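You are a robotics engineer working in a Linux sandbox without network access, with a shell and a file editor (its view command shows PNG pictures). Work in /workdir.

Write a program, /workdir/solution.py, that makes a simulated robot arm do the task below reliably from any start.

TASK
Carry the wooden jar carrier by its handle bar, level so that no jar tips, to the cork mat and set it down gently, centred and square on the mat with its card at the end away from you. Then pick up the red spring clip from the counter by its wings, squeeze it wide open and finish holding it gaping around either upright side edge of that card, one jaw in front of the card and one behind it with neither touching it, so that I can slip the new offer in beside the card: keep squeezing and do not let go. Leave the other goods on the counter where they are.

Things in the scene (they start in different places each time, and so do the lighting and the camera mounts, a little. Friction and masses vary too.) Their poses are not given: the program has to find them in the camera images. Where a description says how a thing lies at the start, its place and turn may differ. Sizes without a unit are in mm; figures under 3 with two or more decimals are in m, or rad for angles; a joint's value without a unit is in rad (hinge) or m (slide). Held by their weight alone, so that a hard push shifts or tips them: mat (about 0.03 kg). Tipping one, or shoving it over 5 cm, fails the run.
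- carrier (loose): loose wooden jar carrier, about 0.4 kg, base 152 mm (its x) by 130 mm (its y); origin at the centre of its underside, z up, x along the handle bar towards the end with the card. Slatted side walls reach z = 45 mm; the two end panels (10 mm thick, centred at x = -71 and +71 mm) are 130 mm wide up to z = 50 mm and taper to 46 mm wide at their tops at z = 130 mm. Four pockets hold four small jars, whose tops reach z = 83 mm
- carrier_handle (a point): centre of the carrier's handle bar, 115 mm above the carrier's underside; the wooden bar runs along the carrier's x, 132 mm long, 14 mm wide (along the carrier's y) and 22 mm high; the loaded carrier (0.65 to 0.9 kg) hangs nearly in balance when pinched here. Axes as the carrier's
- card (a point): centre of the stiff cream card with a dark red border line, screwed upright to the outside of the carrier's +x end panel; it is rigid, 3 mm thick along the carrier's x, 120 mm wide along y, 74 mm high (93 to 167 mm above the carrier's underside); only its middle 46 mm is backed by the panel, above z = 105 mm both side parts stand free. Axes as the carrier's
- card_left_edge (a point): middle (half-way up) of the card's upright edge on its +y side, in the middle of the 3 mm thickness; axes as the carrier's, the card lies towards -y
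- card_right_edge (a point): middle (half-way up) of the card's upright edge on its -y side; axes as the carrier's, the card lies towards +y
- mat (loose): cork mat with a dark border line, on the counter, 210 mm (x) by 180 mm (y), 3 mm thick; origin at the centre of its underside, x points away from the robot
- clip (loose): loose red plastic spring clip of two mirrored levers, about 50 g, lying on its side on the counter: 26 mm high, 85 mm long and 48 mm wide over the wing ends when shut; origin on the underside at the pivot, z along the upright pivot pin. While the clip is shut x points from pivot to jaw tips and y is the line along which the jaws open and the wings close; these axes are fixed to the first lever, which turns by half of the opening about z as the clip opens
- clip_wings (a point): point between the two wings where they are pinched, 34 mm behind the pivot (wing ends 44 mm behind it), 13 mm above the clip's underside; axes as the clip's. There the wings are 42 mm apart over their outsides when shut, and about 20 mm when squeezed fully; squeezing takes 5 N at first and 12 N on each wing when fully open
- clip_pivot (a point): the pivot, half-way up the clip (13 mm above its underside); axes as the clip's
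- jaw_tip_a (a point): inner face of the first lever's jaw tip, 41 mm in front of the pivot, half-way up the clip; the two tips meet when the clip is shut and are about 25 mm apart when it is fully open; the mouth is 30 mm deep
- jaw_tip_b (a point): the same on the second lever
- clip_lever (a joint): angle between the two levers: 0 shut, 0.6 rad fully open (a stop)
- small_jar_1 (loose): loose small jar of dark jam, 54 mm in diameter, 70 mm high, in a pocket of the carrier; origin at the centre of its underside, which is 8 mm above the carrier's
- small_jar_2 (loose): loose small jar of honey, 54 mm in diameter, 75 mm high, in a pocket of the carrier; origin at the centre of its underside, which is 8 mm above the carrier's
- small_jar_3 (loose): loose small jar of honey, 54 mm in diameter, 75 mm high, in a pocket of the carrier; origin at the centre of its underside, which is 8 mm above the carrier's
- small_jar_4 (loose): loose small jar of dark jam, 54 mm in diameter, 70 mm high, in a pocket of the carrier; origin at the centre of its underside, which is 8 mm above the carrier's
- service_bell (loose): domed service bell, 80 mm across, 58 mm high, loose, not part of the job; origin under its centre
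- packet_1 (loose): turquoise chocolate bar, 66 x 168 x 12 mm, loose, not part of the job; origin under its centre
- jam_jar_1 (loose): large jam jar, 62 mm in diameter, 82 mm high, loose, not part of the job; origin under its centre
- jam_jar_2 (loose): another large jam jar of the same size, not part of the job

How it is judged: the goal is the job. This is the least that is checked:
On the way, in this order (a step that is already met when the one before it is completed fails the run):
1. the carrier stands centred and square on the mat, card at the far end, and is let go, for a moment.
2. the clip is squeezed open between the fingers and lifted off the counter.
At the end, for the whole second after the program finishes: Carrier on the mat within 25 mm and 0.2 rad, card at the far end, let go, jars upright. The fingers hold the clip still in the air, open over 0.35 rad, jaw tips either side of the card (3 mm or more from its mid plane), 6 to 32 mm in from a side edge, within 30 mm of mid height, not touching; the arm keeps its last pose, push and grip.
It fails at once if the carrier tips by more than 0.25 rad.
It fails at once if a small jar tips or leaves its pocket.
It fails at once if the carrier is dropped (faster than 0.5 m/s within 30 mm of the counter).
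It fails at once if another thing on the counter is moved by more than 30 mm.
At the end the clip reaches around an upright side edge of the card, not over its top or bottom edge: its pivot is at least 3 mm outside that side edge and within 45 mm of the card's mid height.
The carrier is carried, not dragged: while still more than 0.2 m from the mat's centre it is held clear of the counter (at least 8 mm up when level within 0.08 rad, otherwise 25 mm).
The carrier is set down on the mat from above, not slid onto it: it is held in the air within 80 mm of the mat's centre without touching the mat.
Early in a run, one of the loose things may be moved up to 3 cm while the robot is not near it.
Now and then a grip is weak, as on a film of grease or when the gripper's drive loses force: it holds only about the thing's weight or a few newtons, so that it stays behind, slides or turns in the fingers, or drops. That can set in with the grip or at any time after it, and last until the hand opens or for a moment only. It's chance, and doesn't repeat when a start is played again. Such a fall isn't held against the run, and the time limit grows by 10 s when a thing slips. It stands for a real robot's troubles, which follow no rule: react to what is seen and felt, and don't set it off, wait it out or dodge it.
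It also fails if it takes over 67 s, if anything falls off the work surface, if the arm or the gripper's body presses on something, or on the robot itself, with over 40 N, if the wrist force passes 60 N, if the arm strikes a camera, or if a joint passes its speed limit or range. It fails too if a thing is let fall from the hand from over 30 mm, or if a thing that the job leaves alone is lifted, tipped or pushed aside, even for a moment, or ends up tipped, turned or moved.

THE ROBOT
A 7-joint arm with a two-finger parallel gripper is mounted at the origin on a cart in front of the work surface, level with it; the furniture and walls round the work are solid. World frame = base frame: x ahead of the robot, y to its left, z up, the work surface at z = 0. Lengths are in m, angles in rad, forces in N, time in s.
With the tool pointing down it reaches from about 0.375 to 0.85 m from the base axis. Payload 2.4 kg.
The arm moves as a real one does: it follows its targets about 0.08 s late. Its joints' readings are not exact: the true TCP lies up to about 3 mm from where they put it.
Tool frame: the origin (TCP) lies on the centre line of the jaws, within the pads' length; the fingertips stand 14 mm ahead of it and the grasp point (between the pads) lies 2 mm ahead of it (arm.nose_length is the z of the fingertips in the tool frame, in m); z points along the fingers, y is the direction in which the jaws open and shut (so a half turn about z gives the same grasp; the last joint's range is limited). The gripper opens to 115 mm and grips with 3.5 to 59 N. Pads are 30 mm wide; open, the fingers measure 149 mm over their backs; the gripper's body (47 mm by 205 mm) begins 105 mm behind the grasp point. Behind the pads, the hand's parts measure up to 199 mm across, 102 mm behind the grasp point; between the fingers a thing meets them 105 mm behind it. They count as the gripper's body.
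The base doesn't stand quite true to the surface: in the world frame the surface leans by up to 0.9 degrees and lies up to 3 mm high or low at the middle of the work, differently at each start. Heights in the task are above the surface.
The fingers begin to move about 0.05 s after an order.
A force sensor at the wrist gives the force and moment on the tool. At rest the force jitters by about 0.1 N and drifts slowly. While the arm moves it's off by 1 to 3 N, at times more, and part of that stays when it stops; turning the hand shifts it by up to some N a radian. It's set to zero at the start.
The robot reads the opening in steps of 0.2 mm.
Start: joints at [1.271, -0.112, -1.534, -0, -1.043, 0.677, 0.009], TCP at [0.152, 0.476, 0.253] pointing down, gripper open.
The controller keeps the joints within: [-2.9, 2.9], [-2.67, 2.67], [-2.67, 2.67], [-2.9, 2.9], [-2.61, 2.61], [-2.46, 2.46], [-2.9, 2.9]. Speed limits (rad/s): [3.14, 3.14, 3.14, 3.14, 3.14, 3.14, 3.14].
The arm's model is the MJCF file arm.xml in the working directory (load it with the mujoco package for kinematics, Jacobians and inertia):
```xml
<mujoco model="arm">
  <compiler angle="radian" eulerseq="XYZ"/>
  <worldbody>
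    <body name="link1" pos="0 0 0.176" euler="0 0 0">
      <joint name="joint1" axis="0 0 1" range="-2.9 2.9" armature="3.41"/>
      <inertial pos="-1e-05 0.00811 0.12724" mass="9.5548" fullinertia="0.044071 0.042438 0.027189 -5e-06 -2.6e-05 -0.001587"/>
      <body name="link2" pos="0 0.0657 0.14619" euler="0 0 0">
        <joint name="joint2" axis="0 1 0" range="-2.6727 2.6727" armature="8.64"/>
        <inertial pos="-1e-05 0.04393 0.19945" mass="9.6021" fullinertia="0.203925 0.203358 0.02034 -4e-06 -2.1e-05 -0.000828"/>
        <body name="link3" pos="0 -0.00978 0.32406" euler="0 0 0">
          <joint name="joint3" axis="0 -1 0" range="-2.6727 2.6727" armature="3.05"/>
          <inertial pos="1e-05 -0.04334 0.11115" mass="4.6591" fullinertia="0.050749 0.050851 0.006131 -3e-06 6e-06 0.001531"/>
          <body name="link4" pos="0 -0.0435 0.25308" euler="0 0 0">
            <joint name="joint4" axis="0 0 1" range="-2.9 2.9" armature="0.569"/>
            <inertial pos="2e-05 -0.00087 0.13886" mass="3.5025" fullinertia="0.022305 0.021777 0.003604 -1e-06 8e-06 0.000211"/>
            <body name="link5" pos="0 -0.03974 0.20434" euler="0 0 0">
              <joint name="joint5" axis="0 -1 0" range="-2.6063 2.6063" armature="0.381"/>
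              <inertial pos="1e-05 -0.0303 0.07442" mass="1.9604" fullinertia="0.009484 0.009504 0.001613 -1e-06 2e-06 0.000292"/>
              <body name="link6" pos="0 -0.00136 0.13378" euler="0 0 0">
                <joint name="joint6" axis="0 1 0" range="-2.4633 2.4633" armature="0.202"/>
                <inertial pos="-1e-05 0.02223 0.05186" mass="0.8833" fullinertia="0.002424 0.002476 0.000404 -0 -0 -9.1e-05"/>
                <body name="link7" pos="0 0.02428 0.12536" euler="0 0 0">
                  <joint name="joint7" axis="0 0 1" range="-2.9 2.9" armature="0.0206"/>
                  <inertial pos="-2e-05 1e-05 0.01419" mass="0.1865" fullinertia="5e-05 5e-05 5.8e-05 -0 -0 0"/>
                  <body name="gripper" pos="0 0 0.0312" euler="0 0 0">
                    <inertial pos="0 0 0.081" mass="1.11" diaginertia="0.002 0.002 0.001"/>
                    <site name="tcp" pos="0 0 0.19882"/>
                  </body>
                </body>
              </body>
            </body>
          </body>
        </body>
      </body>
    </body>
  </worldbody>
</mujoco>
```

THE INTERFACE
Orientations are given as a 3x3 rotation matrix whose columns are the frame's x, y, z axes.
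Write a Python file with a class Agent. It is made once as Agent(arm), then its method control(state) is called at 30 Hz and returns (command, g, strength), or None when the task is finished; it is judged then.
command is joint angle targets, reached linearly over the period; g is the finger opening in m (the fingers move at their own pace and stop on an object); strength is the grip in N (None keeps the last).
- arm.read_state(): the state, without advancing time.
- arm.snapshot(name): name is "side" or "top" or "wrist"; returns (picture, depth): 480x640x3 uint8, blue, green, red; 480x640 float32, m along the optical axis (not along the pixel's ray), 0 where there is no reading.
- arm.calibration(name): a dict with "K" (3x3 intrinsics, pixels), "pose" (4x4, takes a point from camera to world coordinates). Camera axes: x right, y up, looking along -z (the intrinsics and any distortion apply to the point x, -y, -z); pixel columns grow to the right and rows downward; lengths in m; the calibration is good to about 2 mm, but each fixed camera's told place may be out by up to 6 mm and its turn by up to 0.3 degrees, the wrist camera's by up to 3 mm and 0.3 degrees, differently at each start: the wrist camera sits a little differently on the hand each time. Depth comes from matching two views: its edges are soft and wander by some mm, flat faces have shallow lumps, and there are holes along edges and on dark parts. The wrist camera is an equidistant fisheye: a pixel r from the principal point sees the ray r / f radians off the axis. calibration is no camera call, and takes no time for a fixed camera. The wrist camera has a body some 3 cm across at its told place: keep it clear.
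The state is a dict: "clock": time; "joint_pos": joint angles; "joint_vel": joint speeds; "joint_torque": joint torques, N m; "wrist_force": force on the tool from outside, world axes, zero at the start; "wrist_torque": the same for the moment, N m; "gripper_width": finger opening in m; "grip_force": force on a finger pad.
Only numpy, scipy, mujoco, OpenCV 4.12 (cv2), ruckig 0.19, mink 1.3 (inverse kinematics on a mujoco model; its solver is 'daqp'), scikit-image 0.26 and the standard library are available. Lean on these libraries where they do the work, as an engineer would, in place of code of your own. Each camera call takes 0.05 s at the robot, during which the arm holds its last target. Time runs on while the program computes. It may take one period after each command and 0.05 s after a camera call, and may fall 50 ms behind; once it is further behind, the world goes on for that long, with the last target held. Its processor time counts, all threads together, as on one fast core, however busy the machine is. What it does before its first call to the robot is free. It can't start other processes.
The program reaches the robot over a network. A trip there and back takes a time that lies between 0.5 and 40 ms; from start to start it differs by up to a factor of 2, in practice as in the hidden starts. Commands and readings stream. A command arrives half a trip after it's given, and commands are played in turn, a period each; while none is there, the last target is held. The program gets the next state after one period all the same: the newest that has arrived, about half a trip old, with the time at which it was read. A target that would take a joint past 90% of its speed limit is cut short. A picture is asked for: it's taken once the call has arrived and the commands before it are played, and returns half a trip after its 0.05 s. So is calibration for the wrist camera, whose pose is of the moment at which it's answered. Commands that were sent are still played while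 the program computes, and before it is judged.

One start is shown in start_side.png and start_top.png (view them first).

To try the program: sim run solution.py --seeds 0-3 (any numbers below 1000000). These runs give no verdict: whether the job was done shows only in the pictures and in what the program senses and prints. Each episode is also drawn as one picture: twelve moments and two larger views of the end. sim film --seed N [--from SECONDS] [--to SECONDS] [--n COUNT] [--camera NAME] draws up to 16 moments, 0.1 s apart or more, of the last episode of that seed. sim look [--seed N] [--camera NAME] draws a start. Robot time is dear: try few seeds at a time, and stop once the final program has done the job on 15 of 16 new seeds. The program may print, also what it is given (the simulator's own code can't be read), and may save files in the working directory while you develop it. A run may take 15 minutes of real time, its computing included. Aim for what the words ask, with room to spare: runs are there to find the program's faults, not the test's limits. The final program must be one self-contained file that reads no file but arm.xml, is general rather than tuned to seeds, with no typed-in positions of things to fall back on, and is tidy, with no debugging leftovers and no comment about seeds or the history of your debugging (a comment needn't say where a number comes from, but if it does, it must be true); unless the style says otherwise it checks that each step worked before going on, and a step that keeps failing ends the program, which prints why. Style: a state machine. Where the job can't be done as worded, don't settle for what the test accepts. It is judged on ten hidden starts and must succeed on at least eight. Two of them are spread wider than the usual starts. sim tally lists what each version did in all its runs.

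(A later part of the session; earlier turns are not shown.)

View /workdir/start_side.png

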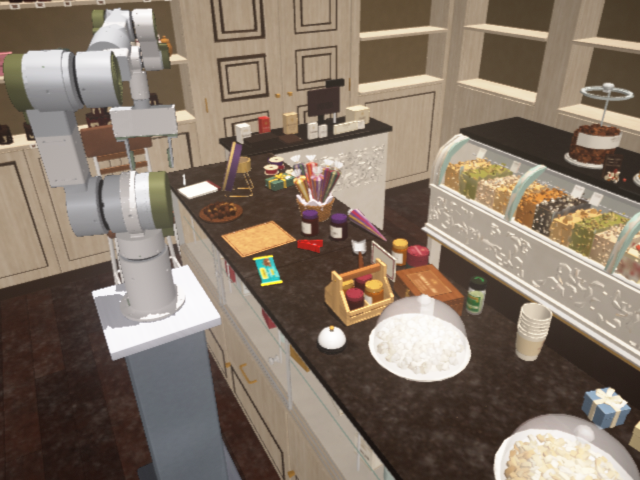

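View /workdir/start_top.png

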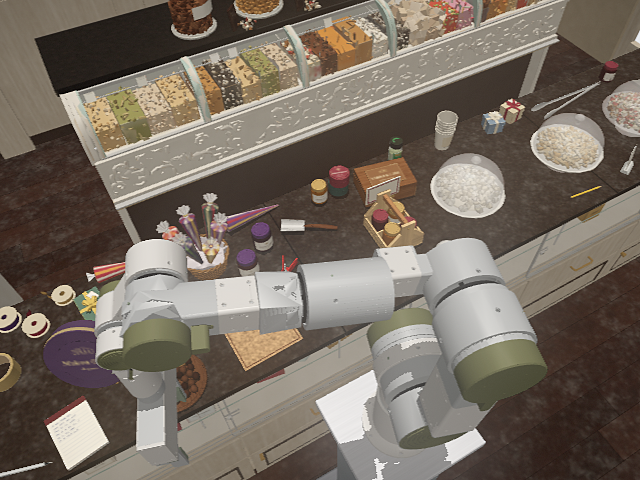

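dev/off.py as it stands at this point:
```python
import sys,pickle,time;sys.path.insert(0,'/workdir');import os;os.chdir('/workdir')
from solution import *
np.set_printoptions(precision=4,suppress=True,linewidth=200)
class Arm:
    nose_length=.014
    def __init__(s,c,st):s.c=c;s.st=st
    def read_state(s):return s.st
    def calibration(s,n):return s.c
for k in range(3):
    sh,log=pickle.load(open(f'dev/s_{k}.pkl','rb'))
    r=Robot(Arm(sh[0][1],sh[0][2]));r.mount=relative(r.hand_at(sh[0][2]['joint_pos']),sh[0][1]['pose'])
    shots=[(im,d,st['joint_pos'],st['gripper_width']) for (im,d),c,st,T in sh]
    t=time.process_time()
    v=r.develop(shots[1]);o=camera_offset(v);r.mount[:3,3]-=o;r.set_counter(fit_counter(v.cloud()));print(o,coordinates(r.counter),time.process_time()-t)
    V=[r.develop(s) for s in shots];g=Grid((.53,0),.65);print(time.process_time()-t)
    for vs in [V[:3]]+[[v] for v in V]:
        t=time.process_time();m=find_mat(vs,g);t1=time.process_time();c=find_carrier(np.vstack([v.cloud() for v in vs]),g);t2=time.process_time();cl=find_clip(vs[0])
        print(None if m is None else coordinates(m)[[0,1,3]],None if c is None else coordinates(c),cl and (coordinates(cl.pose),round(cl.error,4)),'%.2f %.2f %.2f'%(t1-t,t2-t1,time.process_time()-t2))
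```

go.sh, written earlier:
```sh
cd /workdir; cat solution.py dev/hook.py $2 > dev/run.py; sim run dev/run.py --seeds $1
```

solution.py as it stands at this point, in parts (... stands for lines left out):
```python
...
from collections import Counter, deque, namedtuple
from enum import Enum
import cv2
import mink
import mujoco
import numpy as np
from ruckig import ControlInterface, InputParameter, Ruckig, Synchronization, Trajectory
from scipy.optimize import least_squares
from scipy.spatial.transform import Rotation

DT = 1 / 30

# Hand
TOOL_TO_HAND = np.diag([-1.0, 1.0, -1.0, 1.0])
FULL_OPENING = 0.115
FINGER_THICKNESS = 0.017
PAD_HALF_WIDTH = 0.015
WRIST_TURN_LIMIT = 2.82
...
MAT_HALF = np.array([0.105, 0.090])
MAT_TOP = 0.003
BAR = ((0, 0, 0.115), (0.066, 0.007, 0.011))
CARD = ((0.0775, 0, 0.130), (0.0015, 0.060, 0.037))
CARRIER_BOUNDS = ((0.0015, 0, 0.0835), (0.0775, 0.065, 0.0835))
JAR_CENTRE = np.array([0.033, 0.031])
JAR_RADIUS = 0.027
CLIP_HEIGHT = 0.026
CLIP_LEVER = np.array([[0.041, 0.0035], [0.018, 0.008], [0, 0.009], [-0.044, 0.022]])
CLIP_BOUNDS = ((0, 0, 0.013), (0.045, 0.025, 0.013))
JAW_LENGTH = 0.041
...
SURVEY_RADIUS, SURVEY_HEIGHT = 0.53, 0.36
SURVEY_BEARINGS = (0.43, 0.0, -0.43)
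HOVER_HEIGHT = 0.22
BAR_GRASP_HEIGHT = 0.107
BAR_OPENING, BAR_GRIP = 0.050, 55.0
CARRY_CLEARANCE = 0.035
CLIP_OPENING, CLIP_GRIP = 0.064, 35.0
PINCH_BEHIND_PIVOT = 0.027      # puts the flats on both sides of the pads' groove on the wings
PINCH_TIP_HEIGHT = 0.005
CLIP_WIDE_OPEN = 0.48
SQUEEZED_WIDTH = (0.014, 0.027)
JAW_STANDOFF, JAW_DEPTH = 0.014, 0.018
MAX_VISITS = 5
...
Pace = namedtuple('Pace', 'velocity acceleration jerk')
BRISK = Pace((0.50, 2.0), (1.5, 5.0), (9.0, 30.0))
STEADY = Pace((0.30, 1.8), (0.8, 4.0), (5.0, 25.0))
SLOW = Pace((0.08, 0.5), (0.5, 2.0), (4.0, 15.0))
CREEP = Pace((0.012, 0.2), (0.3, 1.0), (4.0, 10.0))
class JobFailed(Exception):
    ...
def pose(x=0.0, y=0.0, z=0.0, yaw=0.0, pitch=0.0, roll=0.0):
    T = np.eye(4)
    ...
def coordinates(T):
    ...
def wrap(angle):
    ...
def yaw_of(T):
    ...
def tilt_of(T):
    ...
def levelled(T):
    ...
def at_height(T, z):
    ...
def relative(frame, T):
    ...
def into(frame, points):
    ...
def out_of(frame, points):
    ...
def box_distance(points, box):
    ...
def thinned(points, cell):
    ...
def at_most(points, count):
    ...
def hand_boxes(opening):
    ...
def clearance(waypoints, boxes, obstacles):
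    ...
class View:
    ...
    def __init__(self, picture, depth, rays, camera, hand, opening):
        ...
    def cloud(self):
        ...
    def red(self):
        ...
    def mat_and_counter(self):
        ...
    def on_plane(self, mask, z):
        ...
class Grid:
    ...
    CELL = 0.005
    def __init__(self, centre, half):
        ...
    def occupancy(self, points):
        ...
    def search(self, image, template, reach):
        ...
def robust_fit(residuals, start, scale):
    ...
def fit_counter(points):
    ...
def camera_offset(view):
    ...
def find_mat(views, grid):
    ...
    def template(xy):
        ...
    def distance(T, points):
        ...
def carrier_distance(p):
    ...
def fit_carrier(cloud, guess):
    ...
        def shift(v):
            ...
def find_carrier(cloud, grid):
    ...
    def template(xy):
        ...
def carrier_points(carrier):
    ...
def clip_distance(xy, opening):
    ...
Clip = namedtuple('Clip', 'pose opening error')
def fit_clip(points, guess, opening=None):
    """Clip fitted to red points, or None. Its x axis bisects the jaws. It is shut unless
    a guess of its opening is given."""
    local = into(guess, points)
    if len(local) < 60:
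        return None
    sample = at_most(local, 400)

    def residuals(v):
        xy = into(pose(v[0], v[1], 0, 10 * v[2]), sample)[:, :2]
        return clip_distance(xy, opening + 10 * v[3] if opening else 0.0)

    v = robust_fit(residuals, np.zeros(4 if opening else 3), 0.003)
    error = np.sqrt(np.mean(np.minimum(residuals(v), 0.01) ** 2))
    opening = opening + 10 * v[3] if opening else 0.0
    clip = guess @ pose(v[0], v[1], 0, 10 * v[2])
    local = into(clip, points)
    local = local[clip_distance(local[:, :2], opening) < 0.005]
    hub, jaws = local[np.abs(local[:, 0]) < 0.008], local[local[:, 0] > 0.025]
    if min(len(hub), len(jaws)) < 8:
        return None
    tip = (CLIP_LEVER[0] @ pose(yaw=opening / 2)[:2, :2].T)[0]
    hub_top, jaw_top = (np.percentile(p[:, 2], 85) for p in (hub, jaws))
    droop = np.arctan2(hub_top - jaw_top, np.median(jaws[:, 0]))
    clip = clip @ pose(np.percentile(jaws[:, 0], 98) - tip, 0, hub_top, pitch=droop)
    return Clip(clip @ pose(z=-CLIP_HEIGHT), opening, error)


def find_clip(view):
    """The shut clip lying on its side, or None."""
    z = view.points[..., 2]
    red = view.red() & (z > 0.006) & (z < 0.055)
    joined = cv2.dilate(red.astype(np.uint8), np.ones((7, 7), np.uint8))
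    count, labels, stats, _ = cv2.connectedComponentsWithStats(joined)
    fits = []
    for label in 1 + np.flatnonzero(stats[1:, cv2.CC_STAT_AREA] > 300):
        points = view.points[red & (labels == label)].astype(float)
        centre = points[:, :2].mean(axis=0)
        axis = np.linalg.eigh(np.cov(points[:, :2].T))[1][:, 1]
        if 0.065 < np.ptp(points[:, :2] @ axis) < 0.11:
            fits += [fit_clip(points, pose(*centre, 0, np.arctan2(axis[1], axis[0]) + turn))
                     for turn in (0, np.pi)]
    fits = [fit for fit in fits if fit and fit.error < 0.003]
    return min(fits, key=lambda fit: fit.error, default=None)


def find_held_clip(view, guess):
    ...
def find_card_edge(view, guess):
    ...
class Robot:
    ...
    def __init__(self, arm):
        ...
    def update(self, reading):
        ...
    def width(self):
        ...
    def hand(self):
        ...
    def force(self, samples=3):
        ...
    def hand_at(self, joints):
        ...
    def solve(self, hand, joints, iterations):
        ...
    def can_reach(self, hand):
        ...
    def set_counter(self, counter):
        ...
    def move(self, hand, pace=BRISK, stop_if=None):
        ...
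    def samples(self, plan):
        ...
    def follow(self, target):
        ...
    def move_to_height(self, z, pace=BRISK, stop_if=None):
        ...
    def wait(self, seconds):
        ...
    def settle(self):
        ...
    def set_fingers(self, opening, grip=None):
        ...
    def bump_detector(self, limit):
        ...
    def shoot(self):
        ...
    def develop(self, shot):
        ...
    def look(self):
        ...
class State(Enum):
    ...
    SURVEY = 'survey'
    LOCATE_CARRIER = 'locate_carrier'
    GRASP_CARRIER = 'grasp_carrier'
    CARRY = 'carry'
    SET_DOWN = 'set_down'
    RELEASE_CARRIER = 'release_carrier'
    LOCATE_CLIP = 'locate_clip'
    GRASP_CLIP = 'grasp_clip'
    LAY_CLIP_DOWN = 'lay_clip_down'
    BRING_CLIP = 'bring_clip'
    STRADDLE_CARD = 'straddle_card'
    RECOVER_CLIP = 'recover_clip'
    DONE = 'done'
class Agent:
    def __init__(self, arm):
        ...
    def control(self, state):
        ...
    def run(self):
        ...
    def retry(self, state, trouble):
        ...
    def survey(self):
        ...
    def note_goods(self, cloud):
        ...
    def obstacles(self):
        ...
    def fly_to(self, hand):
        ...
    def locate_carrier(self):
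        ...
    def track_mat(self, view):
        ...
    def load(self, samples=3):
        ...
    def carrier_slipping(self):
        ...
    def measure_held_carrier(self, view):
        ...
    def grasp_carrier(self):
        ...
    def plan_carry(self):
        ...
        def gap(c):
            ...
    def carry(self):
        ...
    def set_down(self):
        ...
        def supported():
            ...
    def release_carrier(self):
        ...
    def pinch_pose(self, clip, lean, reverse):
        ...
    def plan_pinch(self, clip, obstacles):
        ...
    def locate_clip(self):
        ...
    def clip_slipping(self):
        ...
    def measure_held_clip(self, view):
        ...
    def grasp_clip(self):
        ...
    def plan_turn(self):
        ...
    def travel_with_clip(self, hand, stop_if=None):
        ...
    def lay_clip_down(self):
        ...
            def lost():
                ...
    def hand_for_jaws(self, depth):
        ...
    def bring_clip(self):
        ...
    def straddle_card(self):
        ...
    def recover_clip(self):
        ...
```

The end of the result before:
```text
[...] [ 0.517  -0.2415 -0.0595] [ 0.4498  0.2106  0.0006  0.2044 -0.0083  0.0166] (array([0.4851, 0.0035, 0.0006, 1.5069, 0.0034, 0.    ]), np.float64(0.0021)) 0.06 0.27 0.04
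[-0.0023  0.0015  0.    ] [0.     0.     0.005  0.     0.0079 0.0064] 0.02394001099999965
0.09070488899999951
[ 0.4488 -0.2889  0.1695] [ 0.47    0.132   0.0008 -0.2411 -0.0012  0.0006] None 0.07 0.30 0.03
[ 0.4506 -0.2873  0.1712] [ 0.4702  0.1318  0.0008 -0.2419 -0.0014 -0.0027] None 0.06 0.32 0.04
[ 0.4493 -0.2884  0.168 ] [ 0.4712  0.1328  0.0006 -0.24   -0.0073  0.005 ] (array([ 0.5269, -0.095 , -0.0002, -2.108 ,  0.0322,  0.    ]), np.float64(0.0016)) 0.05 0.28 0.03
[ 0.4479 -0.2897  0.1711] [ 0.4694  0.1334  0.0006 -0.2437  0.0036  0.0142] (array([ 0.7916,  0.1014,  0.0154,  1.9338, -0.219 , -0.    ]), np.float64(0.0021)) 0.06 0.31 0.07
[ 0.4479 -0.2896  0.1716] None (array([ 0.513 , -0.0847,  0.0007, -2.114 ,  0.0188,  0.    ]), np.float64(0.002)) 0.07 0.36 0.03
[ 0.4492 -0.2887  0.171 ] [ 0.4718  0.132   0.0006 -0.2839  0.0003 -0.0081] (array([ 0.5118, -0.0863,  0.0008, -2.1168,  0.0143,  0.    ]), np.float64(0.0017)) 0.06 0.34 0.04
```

```bash
cd /workdir; python - <<'E'
s=open('solution.py').read()
s=s.replace("""    if min(len(hub), len(jaws)) < 8:
        return None
""","""    ends = [jaws] if opening else [jaws, local[local[:, 0] < -0.034]]
    counts = [np.sum(side * end[:, 1] > 0.002) for end in ends for side in (1, -1)]
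    if min(counts + [len(hub)]) < 5:
        return None
""")
s=s.replace("""    fits = [fit for fit in fits if fit and fit.error < 0.003]
""","""    fits = [fit for fit in fits if fit and fit.error < 0.003 and tilt_of(fit.pose) < 0.2]
""")
s=s.replace("DT = 1 / 30\n","cv2.setNumThreads(1)\n\nDT = 1 / 30\n")
open('solution.py','w').write(s)
E
OMP_NUM_THREADS=1 python dev/off.py | cut -c 60-; bash dev/go.sh 1
```

```text
 0.0116 -0.001 ] 0.028706129999999996

 0.0022 -0.0075] None 0.09 0.35 0.04

 0.0033 -0.0172] (array([ 0.5755, -0.1054,  0.0002,  0.3426,  0.0086, -0.    ]), np.float64(0.0024)) 0.06 0.32 0.03
-0.0017 -0.0023] (array([ 0.5749, -0.1077, -0.0002,  0.3441,  0.0263, -0.    ]), np.float64(0.0019)) 0.07 0.33 0.07
-0.0002 -0.0004] (array([ 0.5748, -0.1076,  0.0007,  0.3455,  0.0364,  0.    ]), np.float64(0.0022)) 0.06 0.32 0.03
.0007,  0.3405,  0.0119,  0.    ]), np.float64(0.0023)) 0.06 0.29 0.03
 0.0032 -0.0054] 0.047697968000000035

12 0.0207] (array([0.4842, 0.0022, 0.0012, 1.487 , 0.0791, 0.    ]), np.float64(0.0019)) 0.09 0.34 0.04
-0.002   0.0026] (array([0.4842, 0.0022, 0.0012, 1.487 , 0.0791, 0.    ]), np.float64(0.0019)) 0.06 0.33 0.04
-0.0102  0.0094] (array([ 0.4851,  0.0023, -0.0002,  1.4983,  0.0189,  0.    ]), np.float64(0.0022)) 0.07 0.31 0.04
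-0.0031  0.0116] (array([ 0.4843,  0.0023, -0.0011,  1.4985,  0.0227,  0.    ]), np.float64(0.0023)) 0.06 0.31 0.06
.0007,  1.4992,  0.0144,  0.    ]), np.float64(0.0022)) 0.06 0.29 0.04
-0.0083  0.0166] (array([0.4851, 0.0035, 0.0006, 1.5069, 0.0034, 0.    ]), np.float64(0.0021)) 0.06 0.35 0.04
79 0.0064] 0.029036918000000078

-0.0012  0.0006] None 0.09 0.35 0.03
-0.0014 -0.0027] None 0.06 0.33 0.03
-0.0073  0.005 ] (array([ 0.5269, -0.095 , -0.0002, -2.108 ,  0.0322,  0.    ]), np.float64(0.0016)) 0.06 0.28 0.04
 0.0036  0.0142] (array([ 0.5128, -0.0849,  0.0008, -2.1139,  0.0227,  0.    ]), np.float64(0.0023)) 0.06 0.32 0.07
.0007, -2.114 ,  0.0188,  0.    ]), np.float64(0.002)) 0.06 0.38 0.04
 0.0003 -0.0081] (array([ 0.5118, -0.0863,  0.0008, -2.1168,  0.0143,  0.    ]), np.float64(0.0017)) 0.06 0.34 0.04
seed 1: ran (38.81 s, 0.88 s of it while the program computed)
  peaks (forces smoothed over 0.04 s; joint_speed as a share of its limit): {'wrist_N': 10.29, 'joint_speed': 0.58}
  printed:
    0.0 SURVEY [0.1496 0.4711 0.244  1.2623 0.0181 0.0013] w 0.1153 F [-0.0014 -0.3024 -0.5117] wt 0.0
          camera_offset [-0.0017  0.0014  0.    ] 3ms
          fit_counter [ 0.      0.      0.0064  0.      0.0113 -0.0005] 4ms
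          find_mat [ 0.4663  0.2072  0.003  -0.0446  0.      0.    ] 84ms
          fit_carrier (array([ 0.4478, -0.3467,  0.0008,  0.318 ,  0.0013, -0.0106]), np.float64(0.98)) 35ms
          find_clip None 35ms
          find_clip (array([ 0.575 , -0.1053,  0.0006,  0.3492,  0.0206,  0.    ]), 0.0, np.float64(0.002)) 48ms
          find_clip (array([ 0.576 , -0.1065, -0.    ,  0.3505,  0.0132,  0.    ]), 0.0, np.float64(0.002)) 67ms
    4.6 LOCATE_CARRIER [ 0.4776 -0.2211  0.3588 -0.     -0.0115  0.0003] w 0.1150 F [-0.966   0.0311 -0.3135] wt 0.0
          fit_carrier (array([ 0.4452, -0.3476,  0.0013,  0.3242,  0.0033, -0.003 ]), np.float64(0.98)) 43ms
    6.2 GRASP_CARRIER [ 0.4241 -0.3545  0.22    0.318  -0.      0.    ] w 0.1150 F [-0.979  -0.1537 -0.6254] wt 0.0
          fit_carrier (array([ 0.4447, -0.3454,  0.0161,  0.3295,  0.0039,  0.0015]), np.float64(0.99)) 53ms
    9.3 CARRY [ 0.4455 -0.3472  0.1233  0.3242  0.     -0.    ] w 0.0137 F [-1.2281  0.2368 -8.9661] wt 8.5
          fit_carrier (array([ 0.466 ,  0.2073,  0.0628, -0.0526,  0.0001, -0.0027]), np.float64(0.99)) 48ms
          find_mat [0.4738 0.2031 0.003  1.5262 0.     0.    ] 48ms
    14.3 SET_DOWN [ 0.4757  0.2026  0.1297  1.5278 -0.0026  0.0032] w 0.0137 F [-0.1805  0.0405 -8.3171] wt 8.5
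    15.5 RELEASE_CARRIER [ 0.4757  0.2026  0.1089  1.5278 -0.0026  0.0032] w 0.0137 F [-1.6573 -0.1115  2.3557] wt 8.5
    16.9 LOCATE_CARRIER [ 0.4757  0.2026  0.22    1.5278 -0.0026  0.0032] w 0.0499 F [0.3613 0.2868 0.7396] wt 8.5
          fit_carrier (array([ 0.4785,  0.202 ,  0.0041,  1.5277,  0.0024, -0.0024]), np.float64(0.98)) 44ms
          find_mat [ 0.458   0.1879  0.003  -0.0459  0.      0.    ] 44ms
    17.6 s: the carrier is not centred and square; going to GRASP_CARRIER
    17.6 GRASP_CARRIER [ 0.4735  0.1784  0.22    1.526   0.     -0.    ] w 0.1145 F [ 0.1533  0.1281 -0.6069] wt 8.5
          fit_carrier (array([ 0.4793,  0.2029,  0.0186,  1.5467,  0.0001, -0.0023]), np.float64(0.99)) 52ms
    20.8 CARRY [ 0.4783  0.2023  0.1261  1.5277  0.     -0.    ] w 0.0137 F [-0.8762 -0.5086 -8.8833] wt 8.6
          fit_carrier (array([ 0.4576,  0.1894,  0.0432, -0.0398, -0.0008, -0.0027]), np.float64(0.99)) 64ms
          find_mat [ 0.458   0.1884  0.003  -0.0464  0.      0.    ] 47ms
    24.5 SET_DOWN [ 0.4575  0.1885  0.13   -0.0707  0.0009  0.0064] w 0.0137 F [ -2.1573  -0.6349 -10.1654] wt 8.6
    25.7 RELEASE_CARRIER [ 0.4575  0.1885  0.1089 -0.0707  0.0009  0.0064] w 0.0137 F [-4.8785 -0.4622  6.3743] wt 8.6
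    27.1 LOCATE_CARRIER [ 0.4575  0.1885  0.22   -0.0707  0.0009  0.0064] w 0.0499 F [-0.9516  0.1474  1.1778] wt 8.6
          fit_carrier (array([ 0.4591,  0.1906,  0.0043, -0.0628, -0.0028,  0.0018]), np.float64(0.98)) 28ms
          find_mat [ 0.4585  0.1889  0.003  -0.0445  0.      0.    ] 40ms
    27.8 LOCATE_CLIP [ 0.4333  0.1898  0.22   -0.0468  0.      0.    ] w 0.1145 F [-1.0485 -0.2034 -0.6124] wt 8.6
          find_clip (array([ 0.5746, -0.107 ,  0.0017,  0.3456,  0.0392,  0.    ]), 0.0, np.float64(0.0015)) 50ms
          pinch [ 0.5492 -0.1161  0.0207  0.3456  0.      0.    ] 0.03785941806233061
    29.3 GRASP_CLIP [ 0.55   -0.1144  0.22    0.3492  0.0206  0.    ] w 0.0641 F [-0.8329 -0.1138 -0.6933] wt 8.6
          find_held_clip (array([ 0.5809, -0.1049,  0.017 ,  0.3491, -0.0063,  0.    ]), np.float64(0.653), np.float64(0.0016)) 28ms
    32.9 BRING_CLIP [ 0.5492 -0.1161  0.0357  0.3456  0.     -0.    ] w 0.0191 F [-1.099  -0.1279 -0.9395] wt 8.6
    36.1 STRADDLE_CARD [ 0.5264  0.037   0.1399  1.5042 -0.0001  0.    ] w 0.0191 F [-0.1165 -0.0322 -1.6687] wt 8.6
          find_held_clip (array([ 0.5286,  0.0706,  0.1212,  1.5075, -0.0042,  0.    ]), np.float64(0.619), np.float64(0.0017)) 24ms
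          find_card_edge [0.5311 0.1237 0.1345 1.508  0.     0.    ] 39ms
          find_held_clip (array([ 0.53  ,  0.101 ,  0.1212,  1.5172, -0.0074,  0.    ]), np.float64(0.609), np.float64(0.0016)) 22ms
          find_card_edge [0.5308 0.124  0.1345 1.508  0.     0.    ] 43ms
    Job done: the carrier is on the mat and the clip gapes around the card.
    saved dev/rec/0_319.pkl t 37.5 w 0.01908
seed 1 drawn, picture: /workdir/pics/film_5_1.png
1 run
```

View /workdir/pics/film_5_1.png

```bash
cd /workdir; cat > dev/show.py <<'E'
import sys,pickle,glob,cv2,numpy as np
f=glob.glob(f'/workdir/dev/rec/{sys.argv[1]}*.pkl')[0];R=pickle.load(open(f,'rb'));S=R['shots']
idx=eval(sys.argv[2]) if len(sys.argv)>2 else range(3,len(S))
ims=[]
for i in idx:
    im=S[i][0][0].copy();cv2.putText(im,f'{i} {S[i][3]:.1f} {S[i][4]}',(10,460),0,.8,(0,0,255),2);ims.append(im)
while len(ims)%3:ims.append(ims[0]*0)
cv2.imwrite('/workdir/t.png',np.vstack([np.hstack(ims[i:i+3]) for i in range(0,len(ims),3)]))
E
python dev/show.py 0_
```

View /workdir/t.png

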